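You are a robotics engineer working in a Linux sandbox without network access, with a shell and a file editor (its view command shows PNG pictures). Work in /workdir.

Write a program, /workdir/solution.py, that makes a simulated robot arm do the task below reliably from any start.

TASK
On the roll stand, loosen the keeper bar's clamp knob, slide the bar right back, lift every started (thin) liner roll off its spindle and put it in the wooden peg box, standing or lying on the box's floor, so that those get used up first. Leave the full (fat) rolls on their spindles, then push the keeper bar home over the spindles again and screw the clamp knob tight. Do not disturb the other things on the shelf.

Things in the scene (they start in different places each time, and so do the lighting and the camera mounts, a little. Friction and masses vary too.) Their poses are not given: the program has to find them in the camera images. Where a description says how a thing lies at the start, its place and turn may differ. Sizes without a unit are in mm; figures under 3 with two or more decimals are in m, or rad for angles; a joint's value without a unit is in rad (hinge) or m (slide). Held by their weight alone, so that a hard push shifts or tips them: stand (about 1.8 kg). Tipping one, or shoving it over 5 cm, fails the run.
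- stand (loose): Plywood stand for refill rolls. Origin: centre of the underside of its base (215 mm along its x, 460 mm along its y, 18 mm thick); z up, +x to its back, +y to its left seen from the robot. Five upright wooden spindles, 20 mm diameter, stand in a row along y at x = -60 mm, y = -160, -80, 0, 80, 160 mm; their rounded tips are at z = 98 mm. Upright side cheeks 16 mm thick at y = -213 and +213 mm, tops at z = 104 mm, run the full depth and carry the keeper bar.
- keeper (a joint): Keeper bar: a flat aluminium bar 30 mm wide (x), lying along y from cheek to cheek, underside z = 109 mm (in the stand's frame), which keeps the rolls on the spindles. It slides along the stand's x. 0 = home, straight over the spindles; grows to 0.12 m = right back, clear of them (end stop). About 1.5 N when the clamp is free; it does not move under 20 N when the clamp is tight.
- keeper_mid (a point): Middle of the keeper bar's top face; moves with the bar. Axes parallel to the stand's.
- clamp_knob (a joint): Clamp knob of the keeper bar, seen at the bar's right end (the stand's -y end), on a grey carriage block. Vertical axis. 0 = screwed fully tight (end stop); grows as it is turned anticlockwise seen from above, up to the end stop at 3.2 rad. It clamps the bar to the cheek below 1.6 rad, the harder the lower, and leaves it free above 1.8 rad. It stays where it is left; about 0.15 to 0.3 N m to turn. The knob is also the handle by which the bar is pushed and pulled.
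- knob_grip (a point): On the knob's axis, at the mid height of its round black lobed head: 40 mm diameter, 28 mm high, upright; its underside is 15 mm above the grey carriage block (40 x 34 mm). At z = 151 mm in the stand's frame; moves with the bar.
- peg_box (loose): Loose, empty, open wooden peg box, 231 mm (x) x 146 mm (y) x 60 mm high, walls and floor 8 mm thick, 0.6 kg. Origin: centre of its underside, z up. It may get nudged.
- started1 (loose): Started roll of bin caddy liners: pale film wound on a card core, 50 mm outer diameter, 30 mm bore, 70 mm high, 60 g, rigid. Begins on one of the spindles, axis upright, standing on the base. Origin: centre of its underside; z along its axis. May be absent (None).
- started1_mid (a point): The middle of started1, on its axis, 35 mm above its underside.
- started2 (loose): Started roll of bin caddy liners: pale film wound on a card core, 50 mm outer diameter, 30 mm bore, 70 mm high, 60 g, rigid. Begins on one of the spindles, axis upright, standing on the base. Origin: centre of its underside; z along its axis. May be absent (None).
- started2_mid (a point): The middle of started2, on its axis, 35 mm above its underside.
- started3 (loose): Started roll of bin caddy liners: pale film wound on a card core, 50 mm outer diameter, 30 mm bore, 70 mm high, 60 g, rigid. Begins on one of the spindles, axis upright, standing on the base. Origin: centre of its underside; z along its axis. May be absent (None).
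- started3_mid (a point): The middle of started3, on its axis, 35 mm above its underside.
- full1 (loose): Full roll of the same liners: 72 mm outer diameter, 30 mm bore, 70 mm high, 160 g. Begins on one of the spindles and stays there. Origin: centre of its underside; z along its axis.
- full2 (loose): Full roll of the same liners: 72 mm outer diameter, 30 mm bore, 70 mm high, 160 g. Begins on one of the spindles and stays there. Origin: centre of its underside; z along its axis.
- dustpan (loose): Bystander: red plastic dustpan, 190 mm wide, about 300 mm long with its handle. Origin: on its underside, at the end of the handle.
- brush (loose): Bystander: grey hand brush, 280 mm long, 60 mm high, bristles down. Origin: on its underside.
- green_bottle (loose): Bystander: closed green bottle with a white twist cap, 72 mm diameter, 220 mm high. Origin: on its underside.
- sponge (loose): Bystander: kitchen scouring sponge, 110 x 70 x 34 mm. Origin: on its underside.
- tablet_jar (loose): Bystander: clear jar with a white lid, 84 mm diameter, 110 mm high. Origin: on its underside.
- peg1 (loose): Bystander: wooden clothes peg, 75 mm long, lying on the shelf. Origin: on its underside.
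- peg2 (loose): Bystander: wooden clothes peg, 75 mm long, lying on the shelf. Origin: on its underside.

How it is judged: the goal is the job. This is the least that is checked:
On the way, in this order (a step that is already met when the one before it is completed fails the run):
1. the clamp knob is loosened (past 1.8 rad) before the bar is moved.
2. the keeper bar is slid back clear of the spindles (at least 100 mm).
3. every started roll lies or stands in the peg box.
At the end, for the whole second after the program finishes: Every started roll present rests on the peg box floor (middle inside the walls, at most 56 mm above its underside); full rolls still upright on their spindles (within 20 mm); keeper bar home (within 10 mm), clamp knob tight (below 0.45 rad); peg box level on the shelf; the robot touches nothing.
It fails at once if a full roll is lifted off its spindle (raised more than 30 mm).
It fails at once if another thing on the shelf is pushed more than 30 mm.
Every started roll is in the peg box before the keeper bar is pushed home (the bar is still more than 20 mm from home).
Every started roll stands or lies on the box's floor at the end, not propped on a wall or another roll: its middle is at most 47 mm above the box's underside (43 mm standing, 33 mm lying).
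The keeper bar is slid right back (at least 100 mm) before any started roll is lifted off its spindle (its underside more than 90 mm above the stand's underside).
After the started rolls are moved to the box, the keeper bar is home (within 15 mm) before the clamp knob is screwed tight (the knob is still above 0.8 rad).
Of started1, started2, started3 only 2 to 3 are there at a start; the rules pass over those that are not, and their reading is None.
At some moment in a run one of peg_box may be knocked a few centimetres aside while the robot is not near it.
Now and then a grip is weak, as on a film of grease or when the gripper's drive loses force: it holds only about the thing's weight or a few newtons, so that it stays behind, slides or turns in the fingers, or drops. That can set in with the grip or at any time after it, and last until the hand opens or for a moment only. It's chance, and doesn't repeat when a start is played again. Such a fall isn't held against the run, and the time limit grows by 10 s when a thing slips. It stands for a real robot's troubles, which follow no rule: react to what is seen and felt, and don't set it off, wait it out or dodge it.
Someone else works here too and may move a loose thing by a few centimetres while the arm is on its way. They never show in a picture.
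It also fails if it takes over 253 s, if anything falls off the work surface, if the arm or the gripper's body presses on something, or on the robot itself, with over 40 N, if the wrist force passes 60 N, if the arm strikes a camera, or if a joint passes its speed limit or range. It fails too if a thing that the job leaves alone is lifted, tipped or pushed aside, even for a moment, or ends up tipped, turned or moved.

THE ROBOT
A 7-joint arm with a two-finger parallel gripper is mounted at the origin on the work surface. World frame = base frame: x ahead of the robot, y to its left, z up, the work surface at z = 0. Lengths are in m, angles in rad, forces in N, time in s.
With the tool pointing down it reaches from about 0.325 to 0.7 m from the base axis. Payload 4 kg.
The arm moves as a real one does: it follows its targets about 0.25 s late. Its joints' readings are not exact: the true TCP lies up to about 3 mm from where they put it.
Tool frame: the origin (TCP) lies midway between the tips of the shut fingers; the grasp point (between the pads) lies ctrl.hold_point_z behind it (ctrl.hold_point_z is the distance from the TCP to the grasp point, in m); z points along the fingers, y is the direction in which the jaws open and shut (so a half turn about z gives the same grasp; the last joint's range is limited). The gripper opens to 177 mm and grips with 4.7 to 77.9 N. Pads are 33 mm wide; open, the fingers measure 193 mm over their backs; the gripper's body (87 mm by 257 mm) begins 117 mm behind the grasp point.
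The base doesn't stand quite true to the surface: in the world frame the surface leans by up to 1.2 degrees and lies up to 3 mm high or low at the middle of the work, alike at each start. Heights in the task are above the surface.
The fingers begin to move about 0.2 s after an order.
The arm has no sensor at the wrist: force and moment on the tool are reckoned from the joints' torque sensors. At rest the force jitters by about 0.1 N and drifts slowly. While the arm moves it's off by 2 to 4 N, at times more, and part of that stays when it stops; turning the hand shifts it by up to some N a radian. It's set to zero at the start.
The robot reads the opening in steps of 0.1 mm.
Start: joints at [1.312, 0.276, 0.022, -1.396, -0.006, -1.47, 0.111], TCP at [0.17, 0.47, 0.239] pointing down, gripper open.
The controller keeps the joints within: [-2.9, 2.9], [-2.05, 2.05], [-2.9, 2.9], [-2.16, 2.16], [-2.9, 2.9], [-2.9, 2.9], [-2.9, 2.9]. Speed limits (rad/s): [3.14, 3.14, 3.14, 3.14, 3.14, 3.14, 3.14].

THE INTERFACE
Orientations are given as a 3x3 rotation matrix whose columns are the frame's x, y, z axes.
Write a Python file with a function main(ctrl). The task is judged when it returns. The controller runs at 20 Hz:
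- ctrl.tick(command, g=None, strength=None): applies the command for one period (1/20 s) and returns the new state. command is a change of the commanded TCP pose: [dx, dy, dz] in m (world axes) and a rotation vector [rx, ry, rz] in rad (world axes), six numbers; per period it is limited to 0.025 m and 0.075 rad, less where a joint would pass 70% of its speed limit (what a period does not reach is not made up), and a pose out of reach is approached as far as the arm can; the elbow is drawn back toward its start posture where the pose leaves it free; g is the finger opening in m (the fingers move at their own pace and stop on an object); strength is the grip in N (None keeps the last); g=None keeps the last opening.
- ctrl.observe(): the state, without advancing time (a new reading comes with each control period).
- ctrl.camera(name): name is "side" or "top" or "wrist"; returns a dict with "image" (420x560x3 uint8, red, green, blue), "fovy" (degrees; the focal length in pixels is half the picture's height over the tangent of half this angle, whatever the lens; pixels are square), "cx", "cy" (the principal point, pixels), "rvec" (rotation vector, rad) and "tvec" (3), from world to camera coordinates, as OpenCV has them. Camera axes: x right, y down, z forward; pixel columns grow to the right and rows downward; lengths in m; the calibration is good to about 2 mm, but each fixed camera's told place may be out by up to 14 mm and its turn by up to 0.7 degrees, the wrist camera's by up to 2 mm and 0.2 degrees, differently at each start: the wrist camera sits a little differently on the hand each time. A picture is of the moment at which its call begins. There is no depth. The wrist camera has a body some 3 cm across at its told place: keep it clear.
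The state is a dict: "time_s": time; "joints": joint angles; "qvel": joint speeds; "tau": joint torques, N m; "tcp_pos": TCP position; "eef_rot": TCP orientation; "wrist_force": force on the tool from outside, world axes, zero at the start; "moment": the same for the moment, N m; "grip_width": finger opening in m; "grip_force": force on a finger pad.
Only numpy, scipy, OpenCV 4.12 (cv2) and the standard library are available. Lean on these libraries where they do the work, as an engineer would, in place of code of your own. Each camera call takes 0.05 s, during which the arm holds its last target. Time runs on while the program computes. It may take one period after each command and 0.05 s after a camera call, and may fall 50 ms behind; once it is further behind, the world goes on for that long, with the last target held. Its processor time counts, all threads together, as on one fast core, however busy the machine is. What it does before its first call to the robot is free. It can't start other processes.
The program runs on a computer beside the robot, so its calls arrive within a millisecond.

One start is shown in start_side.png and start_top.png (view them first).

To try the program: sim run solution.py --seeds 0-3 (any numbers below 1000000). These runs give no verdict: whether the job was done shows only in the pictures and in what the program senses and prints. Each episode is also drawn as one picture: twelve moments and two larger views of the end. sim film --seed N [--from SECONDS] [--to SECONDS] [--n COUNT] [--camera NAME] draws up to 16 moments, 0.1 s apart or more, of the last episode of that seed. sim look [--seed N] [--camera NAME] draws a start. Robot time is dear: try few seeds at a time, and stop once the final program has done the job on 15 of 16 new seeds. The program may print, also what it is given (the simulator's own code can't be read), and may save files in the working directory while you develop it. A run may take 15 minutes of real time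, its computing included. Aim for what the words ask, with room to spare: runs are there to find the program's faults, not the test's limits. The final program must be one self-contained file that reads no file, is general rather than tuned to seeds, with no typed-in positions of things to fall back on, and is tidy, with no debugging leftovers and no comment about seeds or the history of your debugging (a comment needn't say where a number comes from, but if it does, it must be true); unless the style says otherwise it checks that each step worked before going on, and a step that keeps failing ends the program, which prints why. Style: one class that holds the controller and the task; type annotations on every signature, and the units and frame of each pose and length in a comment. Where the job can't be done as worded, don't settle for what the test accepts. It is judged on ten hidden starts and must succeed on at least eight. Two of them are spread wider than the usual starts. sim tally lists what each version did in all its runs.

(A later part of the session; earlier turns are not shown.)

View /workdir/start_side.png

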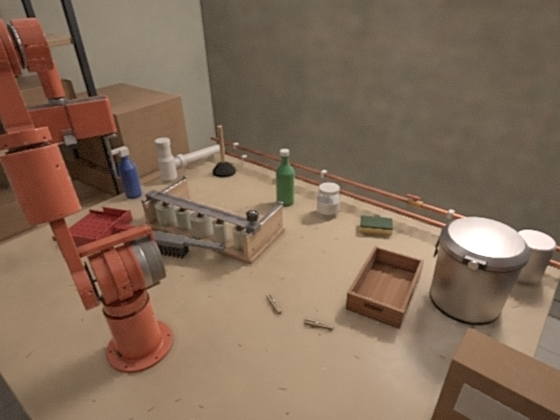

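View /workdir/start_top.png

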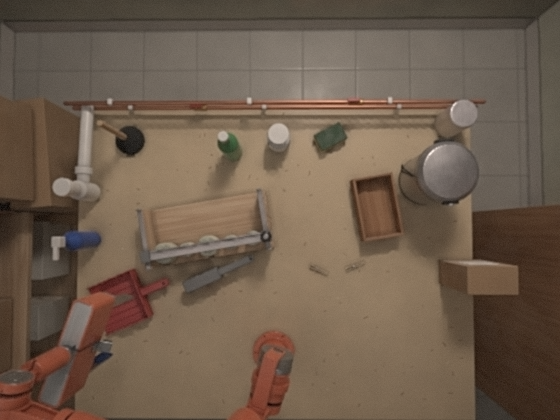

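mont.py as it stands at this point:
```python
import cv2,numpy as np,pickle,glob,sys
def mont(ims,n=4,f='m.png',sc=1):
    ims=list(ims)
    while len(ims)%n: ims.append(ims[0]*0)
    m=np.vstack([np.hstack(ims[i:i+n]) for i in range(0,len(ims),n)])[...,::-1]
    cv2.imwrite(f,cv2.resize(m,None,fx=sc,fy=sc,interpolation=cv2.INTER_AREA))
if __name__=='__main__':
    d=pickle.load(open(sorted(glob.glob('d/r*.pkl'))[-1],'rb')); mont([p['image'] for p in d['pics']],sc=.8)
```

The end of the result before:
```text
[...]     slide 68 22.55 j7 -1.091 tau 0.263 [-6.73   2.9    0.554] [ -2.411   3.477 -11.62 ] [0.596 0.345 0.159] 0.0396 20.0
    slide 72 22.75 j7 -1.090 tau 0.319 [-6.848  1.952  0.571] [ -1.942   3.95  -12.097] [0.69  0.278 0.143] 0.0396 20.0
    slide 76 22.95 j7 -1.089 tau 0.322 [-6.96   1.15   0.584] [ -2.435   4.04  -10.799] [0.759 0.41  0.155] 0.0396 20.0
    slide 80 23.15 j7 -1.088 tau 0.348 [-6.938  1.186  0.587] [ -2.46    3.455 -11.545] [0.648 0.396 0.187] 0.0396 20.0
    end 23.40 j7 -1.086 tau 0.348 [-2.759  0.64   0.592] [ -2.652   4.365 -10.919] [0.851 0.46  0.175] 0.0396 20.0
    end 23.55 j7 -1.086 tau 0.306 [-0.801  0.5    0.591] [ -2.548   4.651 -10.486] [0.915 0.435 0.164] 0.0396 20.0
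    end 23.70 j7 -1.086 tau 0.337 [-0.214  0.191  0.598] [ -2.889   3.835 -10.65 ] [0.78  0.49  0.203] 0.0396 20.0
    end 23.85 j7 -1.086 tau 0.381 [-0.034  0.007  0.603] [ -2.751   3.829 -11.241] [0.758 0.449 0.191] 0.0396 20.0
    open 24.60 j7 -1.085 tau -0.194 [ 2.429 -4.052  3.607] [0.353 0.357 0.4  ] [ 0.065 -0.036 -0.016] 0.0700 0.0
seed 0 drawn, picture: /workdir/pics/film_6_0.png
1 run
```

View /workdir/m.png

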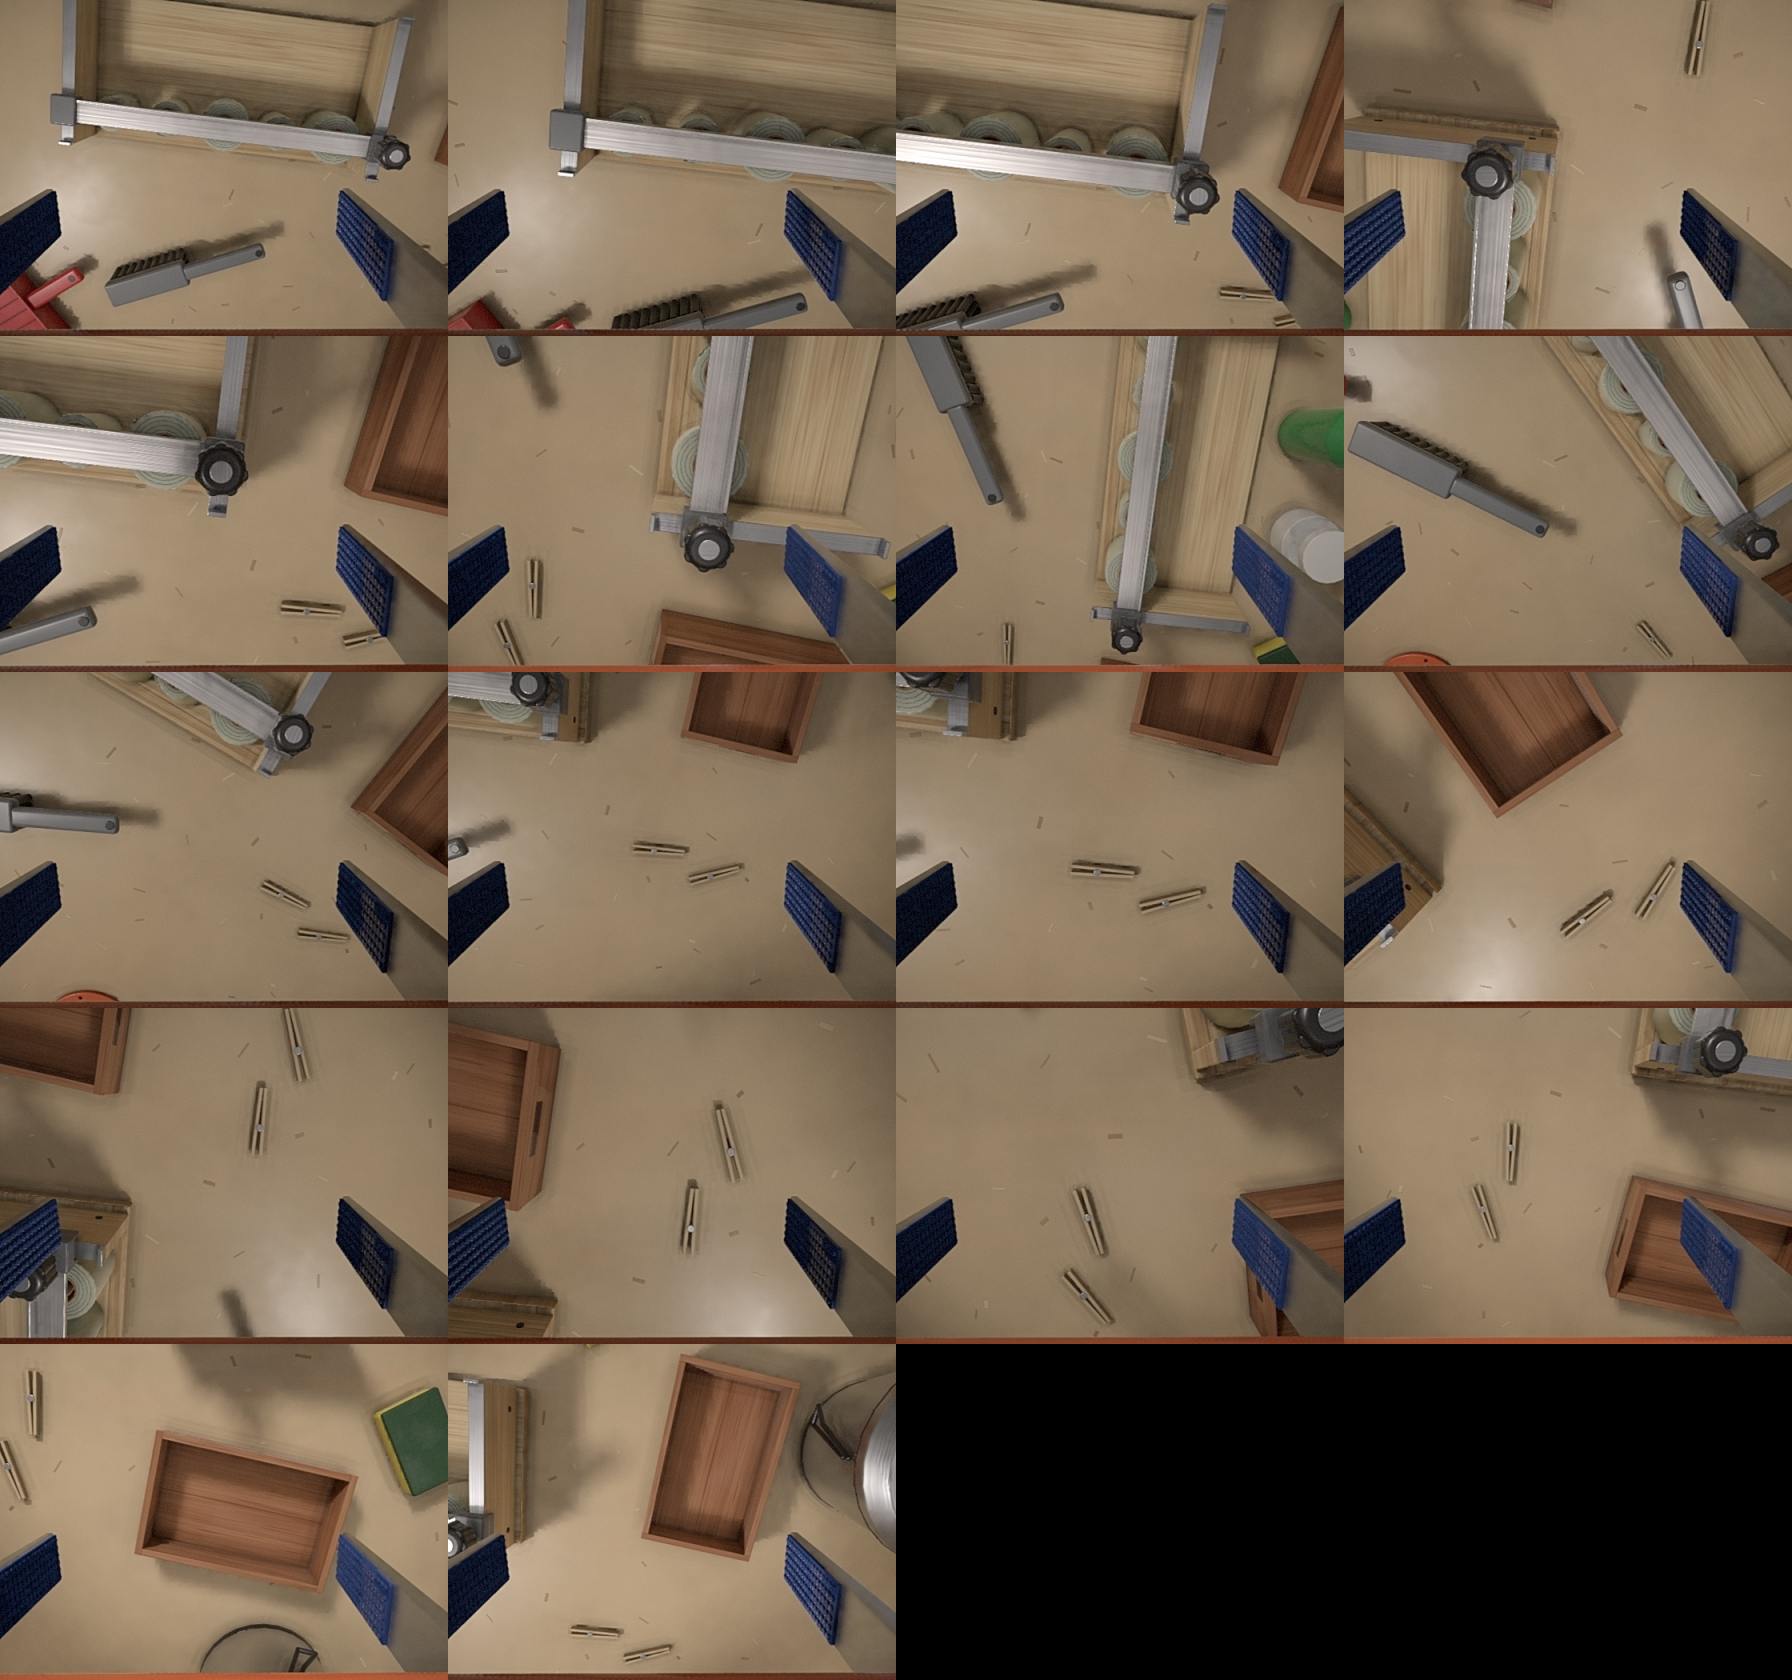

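```bash
cd /workdir; sim film --seed 0 --from 33 --to 36.8 --n 6 --camera side;  sim film --seed 0 --from 27 --to 36.8 --n 12 --camera wrist
```

View /workdir/pics/film_6_0.png

```text
picture: /workdir/pics/part_0_0.png
picture: /workdir/pics/part_1_0.png
```

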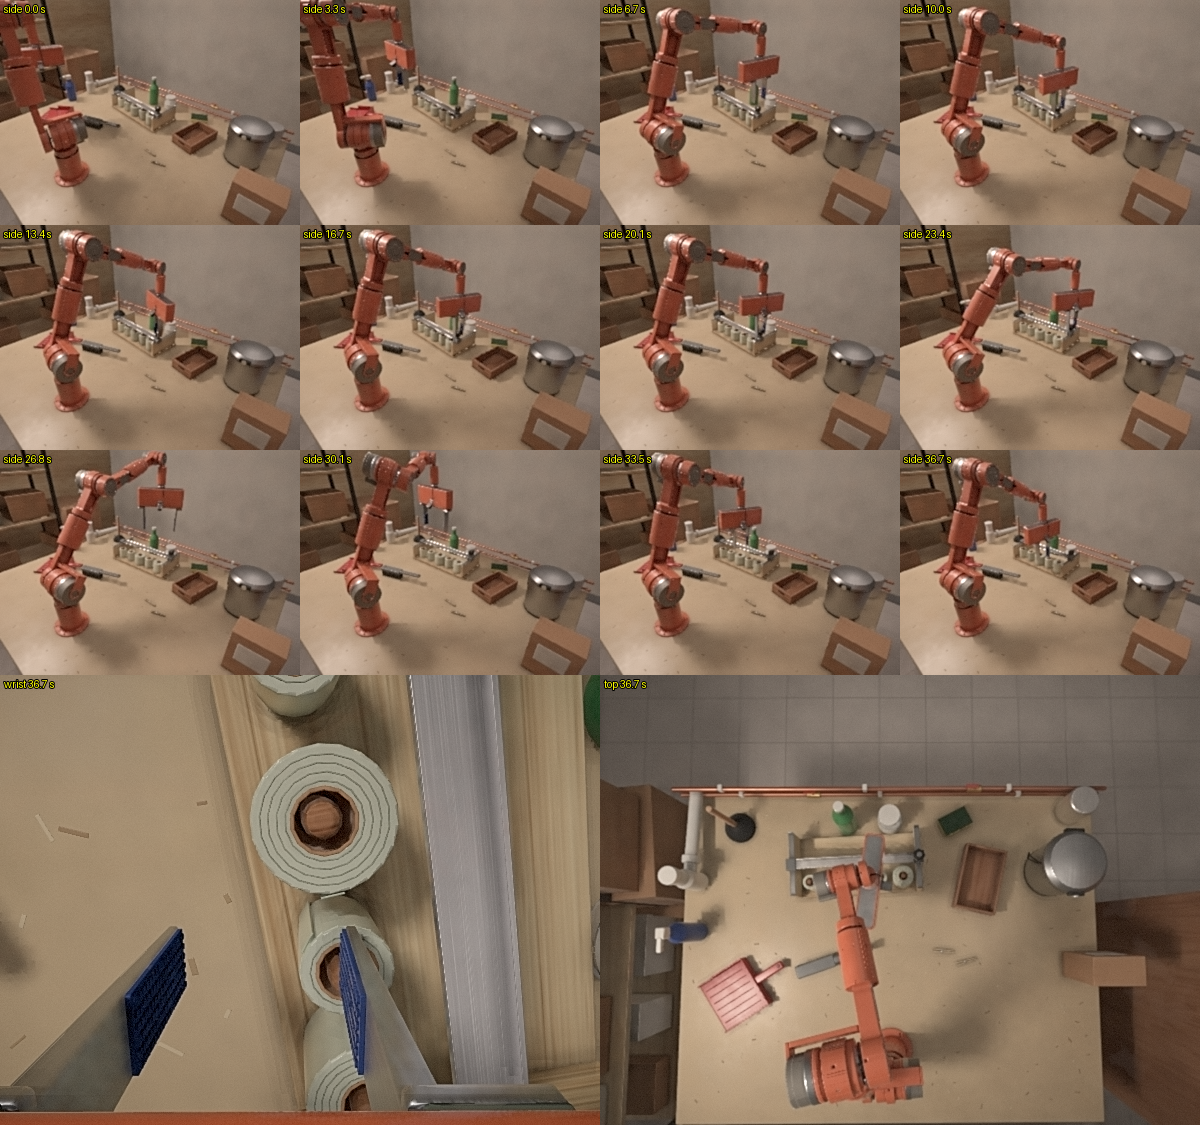

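```bash
cd /workdir; cat > a3.py <<'E'
import cv2,numpy as np,pickle,glob
from mont import mont
P=pickle.load(open('d/r223964739.pkl','rb'))['pics']
ims=[P[i]['image'] for i in (0,3,6,16)]+[pickle.load(open(f'd/r{k}.pkl','rb'))['pics'][3]['image'] for k in (223815641,223815909)]+[cv2.imread('pics/film_6_0.png')[675:1095,20:580,::-1],cv2.imread('start_top.png')[...,::-1]]
o=[]
for im in ims:
    L=np.log(cv2.GaussianBlur(im.astype(np.float32),(0,0),0.7)+8);a=L[...,0]-L[...,1];b=L[...,1]-L[...,2]
    f=0.45*b-a
    o+=[im,cv2.applyColorMap(np.clip(128+f*1280,0,255).astype(np.uint8),cv2.COLORMAP_TURBO)[...,::-1]]
mont(o,4,sc=.85)
H=np.zeros((500,600),np.float32)
for im in ims[:7]:
    L=np.log(cv2.GaussianBlur(im.astype(np.float32),(0,0),0.7)+8);a=L[...,0]-L[...,1];b=L[...,1]-L[...,2]
    H+=np.histogram2d(b.ravel(),a.ravel(),(500,600),((-.05,.45),(-.1,.5)))[0]
H=cv2.applyColorMap(np.clip(np.log1p(H)*40,0,255).astype(np.uint8),cv2.COLORMAP_TURBO); H[50::100]=255;H[:,::100]=255
cv2.imwrite('m2.png',cv2.resize(H,None,fx=1.5,fy=1.5))
E
python3 a3.py
```

View /workdir/m.png

View /workdir/m2.png

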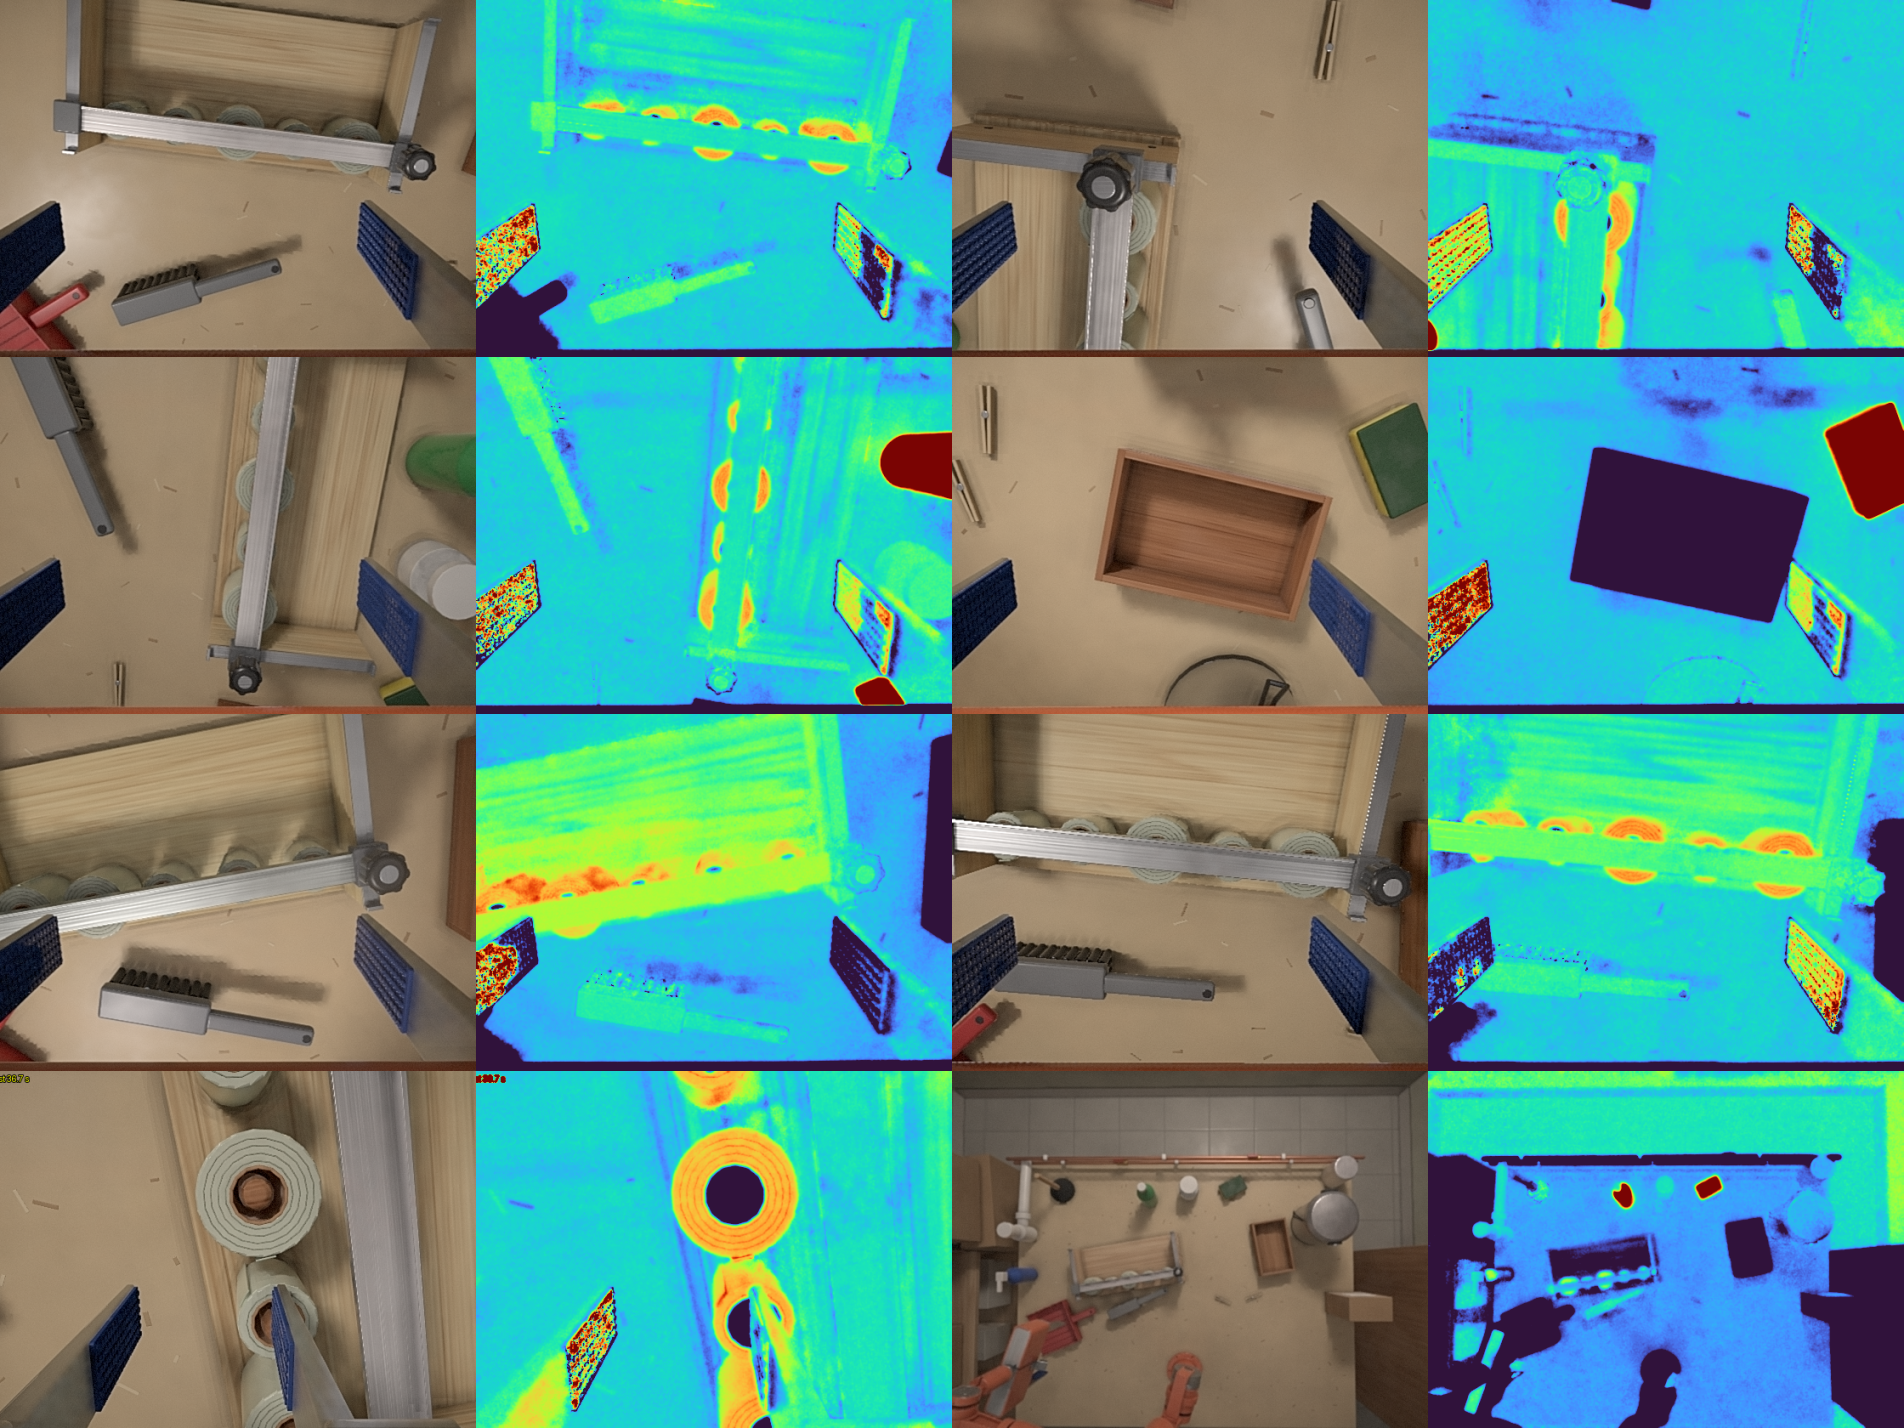

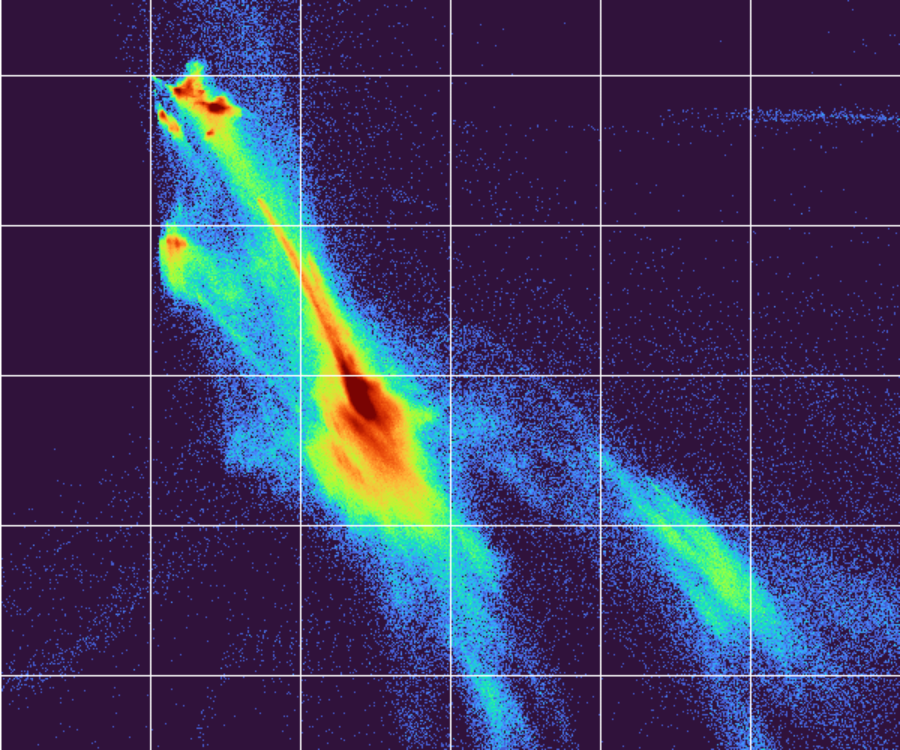

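```bash
cd /workdir; cat > solution.py <<'E'
"""Move the started liner rolls from the roll stand into the peg box.

Units: metres, radians, newtons, newton metres, seconds; px = pixels.
Frames (a "pose" is a 4x4 transform):
  world    the robot's base frame.
  shelf    the world frame, leaned and raised so that z = 0 is the work surface.
  stand    origin under the middle of the stand's base, +x to its back, z up.
  box      origin under the middle of the peg box, x along its length, z up.
  tool     origin at the TCP, z along the fingers, y across the jaws.
  camera   x right, y down, z forward.
A "place" is (x m, y m, yaw rad) in the shelf frame. A "roll" is a 2x3 array: its middle (m) and
its unit axis, in the shelf frame unless said otherwise. A "picture" is made by develop().
"""
from types import SimpleNamespace
from typing import Any, Callable, Optional, Sequence

import cv2
import numpy as np
from scipy.optimize import least_squares, minimize
from scipy.spatial.transform import Rotation

Array = np.ndarray
Picture = SimpleNamespace
Outline = Callable[[Array, Array], Array]  # (parameters, camera position) -> edge rows

# Stand, m in the stand frame.
SPINDLE_X, SPINDLE_YS, SPINDLE_TOP = -0.060, (-0.16, -0.08, 0.0, 0.08, 0.16), 0.098
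BASE_HALF, BASE_TOP = (0.1075, 0.230), 0.018
RAIL_Y, RAIL_HALF, RAIL_TOP = 0.213, 0.008, 0.105
BAR_HALF, BAR_BOTTOM, BAR_TOP, BAR_TRAVEL = 0.015, 0.109, 0.115, 0.120
CAP_RADIUS, KNOB_RADIUS, KNOB_TOP = 0.008, 0.020, 0.165  # the cap is the pale disc on the knob
KNOB_TRAVEL = 3.2  # rad between the end stops
# Rolls, m.
THIN_RADIUS, FULL_RADIUS, BORE_RADIUS, ROLL_HALF = 0.025, 0.036, 0.015, 0.035
ROLL_TOP = BASE_TOP + 2 * ROLL_HALF  # of a roll on its spindle, above the shelf
# Box, m in the box frame; the slots leave finger room round three rolls.
BOX_HALF, BOX_TOP, BOX_WALL = (0.1155, 0.073), 0.060, 0.008
BOX_SLOTS = np.array([[0.058, 0.022], [0.0, -0.022], [-0.058, 0.022]])
# Hand, m in the tool frame.
FULL_OPENING, PAD_HALF, BODY_START, BODY_HALF = 0.177, 0.0165, 0.128, (0.0435, 0.1285)
GRIP_DEPTH = 0.034  # of the fingertips below an upright roll's top
# Arm: with the tool down, the wrist stays within these distances (m) of the shoulder when the
# TCP does of a point SHOULDER_Z (m, world) on the base axis.
REACH, SHOULDER_Z = (0.385, 0.780), -0.103
# TCP heights above the shelf, m.
TRAVEL_Z, CARRY_Z, KNOB_LOOK_Z, KNOB_GRIP_Z = 0.25, 0.155, 0.195, 0.143
ROLL_GRIP_N, KNOB_GRIP_N = 20.0, 28.0  # the pads slip on the knob before they twist the stand
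PRESS_N = 7.0  # downward on the knob, so that the hand never takes the stand's weight
STOP_NM = 0.33  # rise in torque that marks an end stop of the knob
PERIOD = 0.05  # s
TRIES = 4
UP = np.array([0.0, 0.0, 1.0])
METAL, PALE, WOOD = range(3)  # channels in which edges are sought


# ------------------------------------------------------------------------------------ geometry

def pose(position: Sequence[float], rotvec: Sequence[float] = (0.0, 0.0, 0.0)) -> Array:
    """Pose from a position (m) and a rotation vector (rad), in the frame they are given in."""
    out = np.eye(4)
    out[:3, :3] = cv2.Rodrigues(np.array(rotvec, float))[0]
    out[:3, 3] = position
    return out


def flat(place: Sequence[float]) -> Array:
    """Pose (shelf frame) of a thing that stands at a place."""
    return pose((place[0], place[1], 0.0), (0.0, 0.0, place[2]))


def apply(transform: Array, points: Any) -> Array:
    """Points (m, last axis xyz) carried out of a frame by that frame's pose."""
    return np.asarray(points, float) @ transform[:3, :3].T + transform[:3, 3]


def hand(position: Sequence[float], yaw: float, tilt: float = 0.0) -> Array:
    """Tool pose (shelf frame): TCP at position (m), x at yaw, z leaning toward x by tilt (rad)."""
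    turn = Rotation.from_euler("ZYX", (yaw, -tilt, np.pi))
    return pose(position, turn.as_rotvec())


def at_height(point: Sequence[float], z: float) -> Array:
    """The point (m, shelf frame) moved vertically to height z (m)."""
    return np.array([point[0], point[1], z])


def reachable(point: Array) -> bool:
    """Whether the TCP can be at a point (m, shelf frame) with the tool pointing down."""
    return REACH[0] <= np.linalg.norm(point - SHOULDER_Z * UP) <= REACH[1]


def within_reach(point: Array) -> Array:
    """The point (m, shelf frame), shifted along its bearing from the base until reachable."""
    low, high = np.sqrt(np.maximum(np.square(REACH) - (point[2] - SHOULDER_Z) ** 2, 0.3 ** 2))
    radius = np.hypot(point[0], point[1])
    return np.r_[point[:2] * np.clip(radius, low, high) / radius, point[2]]


def cylinder(roll: Array, radius: float = THIN_RADIUS, rings: int = 2) -> Array:
    """Points (m, in the roll's frame of reference) in rings along a roll of a radius (m)."""
    u = np.cross(roll[1], UP if abs(roll[1, 2]) < 0.9 else (1.0, 0.0, 0.0))
    u /= np.linalg.norm(u)
    angle = np.linspace(0, 2 * np.pi, 24, endpoint=False)[:, None]
    ring = radius * (np.cos(angle) * u + np.sin(angle) * np.cross(roll[1], u))
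    along = np.linspace(-ROLL_HALF, ROLL_HALF, rings)[:, None, None] * roll[1]
    return (roll[0] + along + ring).reshape(-1, 3)


def half_extent(axis: Array) -> Array:
    """Half sizes (m) of the bounding box of a thin roll, in the frame of its unit axis."""
    return ROLL_HALF * np.abs(axis) + THIN_RADIUS * np.sqrt(np.maximum(1 - axis ** 2, 0))


def slab(x: float, y: float, half_x: float, half_y: float, top: float) -> Array:
    """Points (m, frame of the arguments) that cover the top face of an upright block."""
    xs = np.linspace(x - half_x, x + half_x, int(half_x / 0.004) + 2)
    ys = np.linspace(y - half_y, y + half_y, int(half_y / 0.004) + 2)
    return np.stack(np.meshgrid(xs, ys, [top]), -1).reshape(-1, 3)


def side_gap(points: Array, half_x: Any, half_y: Any, rounding: float = 0.0) -> Array:
    """Signed horizontal distances (m) of points from a rounded rectangle about their origin."""
    dx = np.abs(points[:, 0]) - half_x + rounding
    dy = np.abs(points[:, 1]) - half_y + rounding
    outside = np.hypot(np.maximum(dx, 0), np.maximum(dy, 0))
    return outside + np.minimum(np.maximum(dx, dy), 0) - rounding


def clearance(tool: Array, opening: float, tops: Array, held: Optional[Array] = None) -> float:
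    """Least gap (m) between obstacle points (m, shelf frame) and the hand on its way down to a
    tool pose (shelf frame), with the jaws at an opening (m) and a held roll (tool frame)."""
    points = apply(np.linalg.inv(tool), tops)
    rise = -points[:, 2]
    thickness = 0.009 + 0.13 * np.maximum(rise, 0)
    from_finger = np.c_[points[:, 0], np.abs(points[:, 1]) - (opening + thickness) / 2]
    gaps = [np.maximum(side_gap(from_finger, PAD_HALF, thickness / 2), -rise),
            np.maximum(side_gap(points, *BODY_HALF), BODY_START - rise)]
    if held is not None:
        half = half_extent(held[1])
        gaps.append(side_gap(points - held[0], half[0], half[1], THIN_RADIUS * abs(held[1, 2])))
    return float(np.min(gaps, initial=1.0))


# ------------------------------------------------------------------------------------ pictures

def develop(shot: dict, camera: Array) -> Picture:
    """Colour channels (about 0..1) of a camera shot taken from a camera pose (shelf frame).
    They are built from colour ratios, which shadows leave almost unchanged."""
    log = np.log(cv2.GaussianBlur(shot["image"].astype(np.float32), (0, 0), 0.7) + 8)
    red, yellow = log[..., 0] - log[..., 1], log[..., 1] - log[..., 2]
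    film = np.minimum.reduce([(0.45 * yellow - red + 0.025) / 0.04, (0.125 - red) / 0.05,
                              (yellow - 0.045) / 0.04, (red + 0.08) / 0.03])
    wood = (red - 0.6 * yellow - 0.02) / 0.16
    return Picture(
        camera=camera, centre=np.array([shot["cx"], shot["cy"]]),
        focal=log.shape[0] / 2 / np.tan(np.radians(shot["fovy"]) / 2),  # px
        edges=(np.clip(1 - yellow / 0.2, -0.2, 1), log[..., 1].copy(), np.clip(wood, -0.2, 1)),
        wood=np.clip(np.minimum(wood, 3.5 - 1.5 * wood), 0, 1), film=np.clip(film, 0, 1),
        clear=np.ones(red.shape, np.float32))


def project(picture: Picture, points: Array, mount: Optional[Array] = None) -> Array:
    """Pixels of points (m, shelf frame); mount is a correction pose in the camera frame."""
    camera = picture.camera if mount is None else picture.camera @ mount
    local = (points - camera[:3, 3]) @ camera[:3, :3]
    return picture.centre + picture.focal * local[..., :2] / np.maximum(local[..., 2:], 1e-3)


def sample(channel: Array, pixels: Array) -> Array:
    """Channel values at a 2-D array of pixels; zero outside the picture."""
    return cv2.remap(channel, pixels.astype(np.float32), None, cv2.INTER_LINEAR)


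def silhouette(picture: Picture, points: Array) -> Array:
    """Mask of the convex body spanned by points (m, shelf frame)."""
    mask = np.zeros(picture.film.shape, np.uint8)
    hull = cv2.convexHull(np.clip(project(picture, points) * 16, -1e6, 1e6).astype(np.int32))
    return cv2.fillConvexPoly(mask, hull, 1, cv2.LINE_8, 4)


def grid(half: Sequence[float], cell: float) -> tuple[Array, Array]:
    """x and y (m) of a grid about the origin with given half sizes (m) and cell size (m)."""
    nx, ny = (int(round(h / cell)) for h in half)
    return tuple(np.mgrid[-nx:nx + 1, -ny:ny + 1] * cell)


def template(*parts: tuple[Array, float]) -> Array:
    """Correlation kernel that gives the weighted sum of a channel's means over masks."""
    return sum(weight * mask / mask.sum() for mask, weight in parts).astype(np.float32)


def match(picture: Picture, channel: Array, kernel: Array, cell: float, z: float,
          around: Sequence[float], half: Sequence[float],
          turns: Sequence[float] = (0.0,)) -> tuple[Array, float]:
    """Best place and score of a kernel (cell size in m) on the plane at height z (m), sought
    within half sizes (m) of a place and at the given turns (rad) from it."""
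    x, y = grid(np.array(half) + (np.array(kernel.shape) // 2) * cell, cell)
    plane, (rows, cols) = np.dstack([x, y, np.full_like(x, z)]), np.array(kernel.shape) // 2
    visible = channel * picture.clear
    best = (np.array(around, float), -np.inf)
    for turn in turns:
        points = apply(flat((around[0], around[1], around[2] + turn)), plane)
        scores = cv2.matchTemplate(sample(visible, project(picture, points)), kernel, cv2.TM_CCORR)
        _, score, _, (col, row) = cv2.minMaxLoc(scores)
        if score > best[1]:
            best = (np.r_[points[row + rows, col + cols, :2], around[2] + turn], score)
    return best


# ----------------------------------------------------------------------------- outline fitting
# An edge row is: a point (m), the outward direction there, the channel that falls across it.

def line(start: Sequence[float], end: Sequence[float], outward: Sequence[float],
         heights: Sequence[float], channel: int, eye: Array, step: float = 0.006) -> Array:
    """Edge rows, a step (m) apart, of an upright face from start to end (xy, m) as seen from eye
    (m, same frame): its lower height (m) if it faces the eye, else its upper."""
    count = max(int(np.hypot(end[0] - start[0], end[1] - start[1]) / step), 3)
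    z = heights[0] if np.dot(eye[:2] - start, outward) > 0 else heights[1]
    return np.c_[np.linspace(start, end, count), np.tile([z, *outward, 0, channel], (count, 1))]


def placed(transform: Array, rows: Array) -> Array:
    """Edge rows carried out of a frame by that frame's pose."""
    return np.c_[apply(transform, rows[:, :3]), rows[:, 3:6] @ transform[:3, :3].T, rows[:, 6]]


def cap_edges(x: float, y: float) -> Array:
    """Edge rows round the knob's cap at x, y (m, stand or shelf frame)."""
    angle = np.linspace(0, 2 * np.pi, 32, endpoint=False)
    out = np.c_[np.cos(angle), np.sin(angle), 0 * angle]
    return np.c_[CAP_RADIUS * out + (x, y, KNOB_TOP), out, np.full(32, PALE)]


def stand_edges(stand: Array, slide: float, eye: Array) -> Array:
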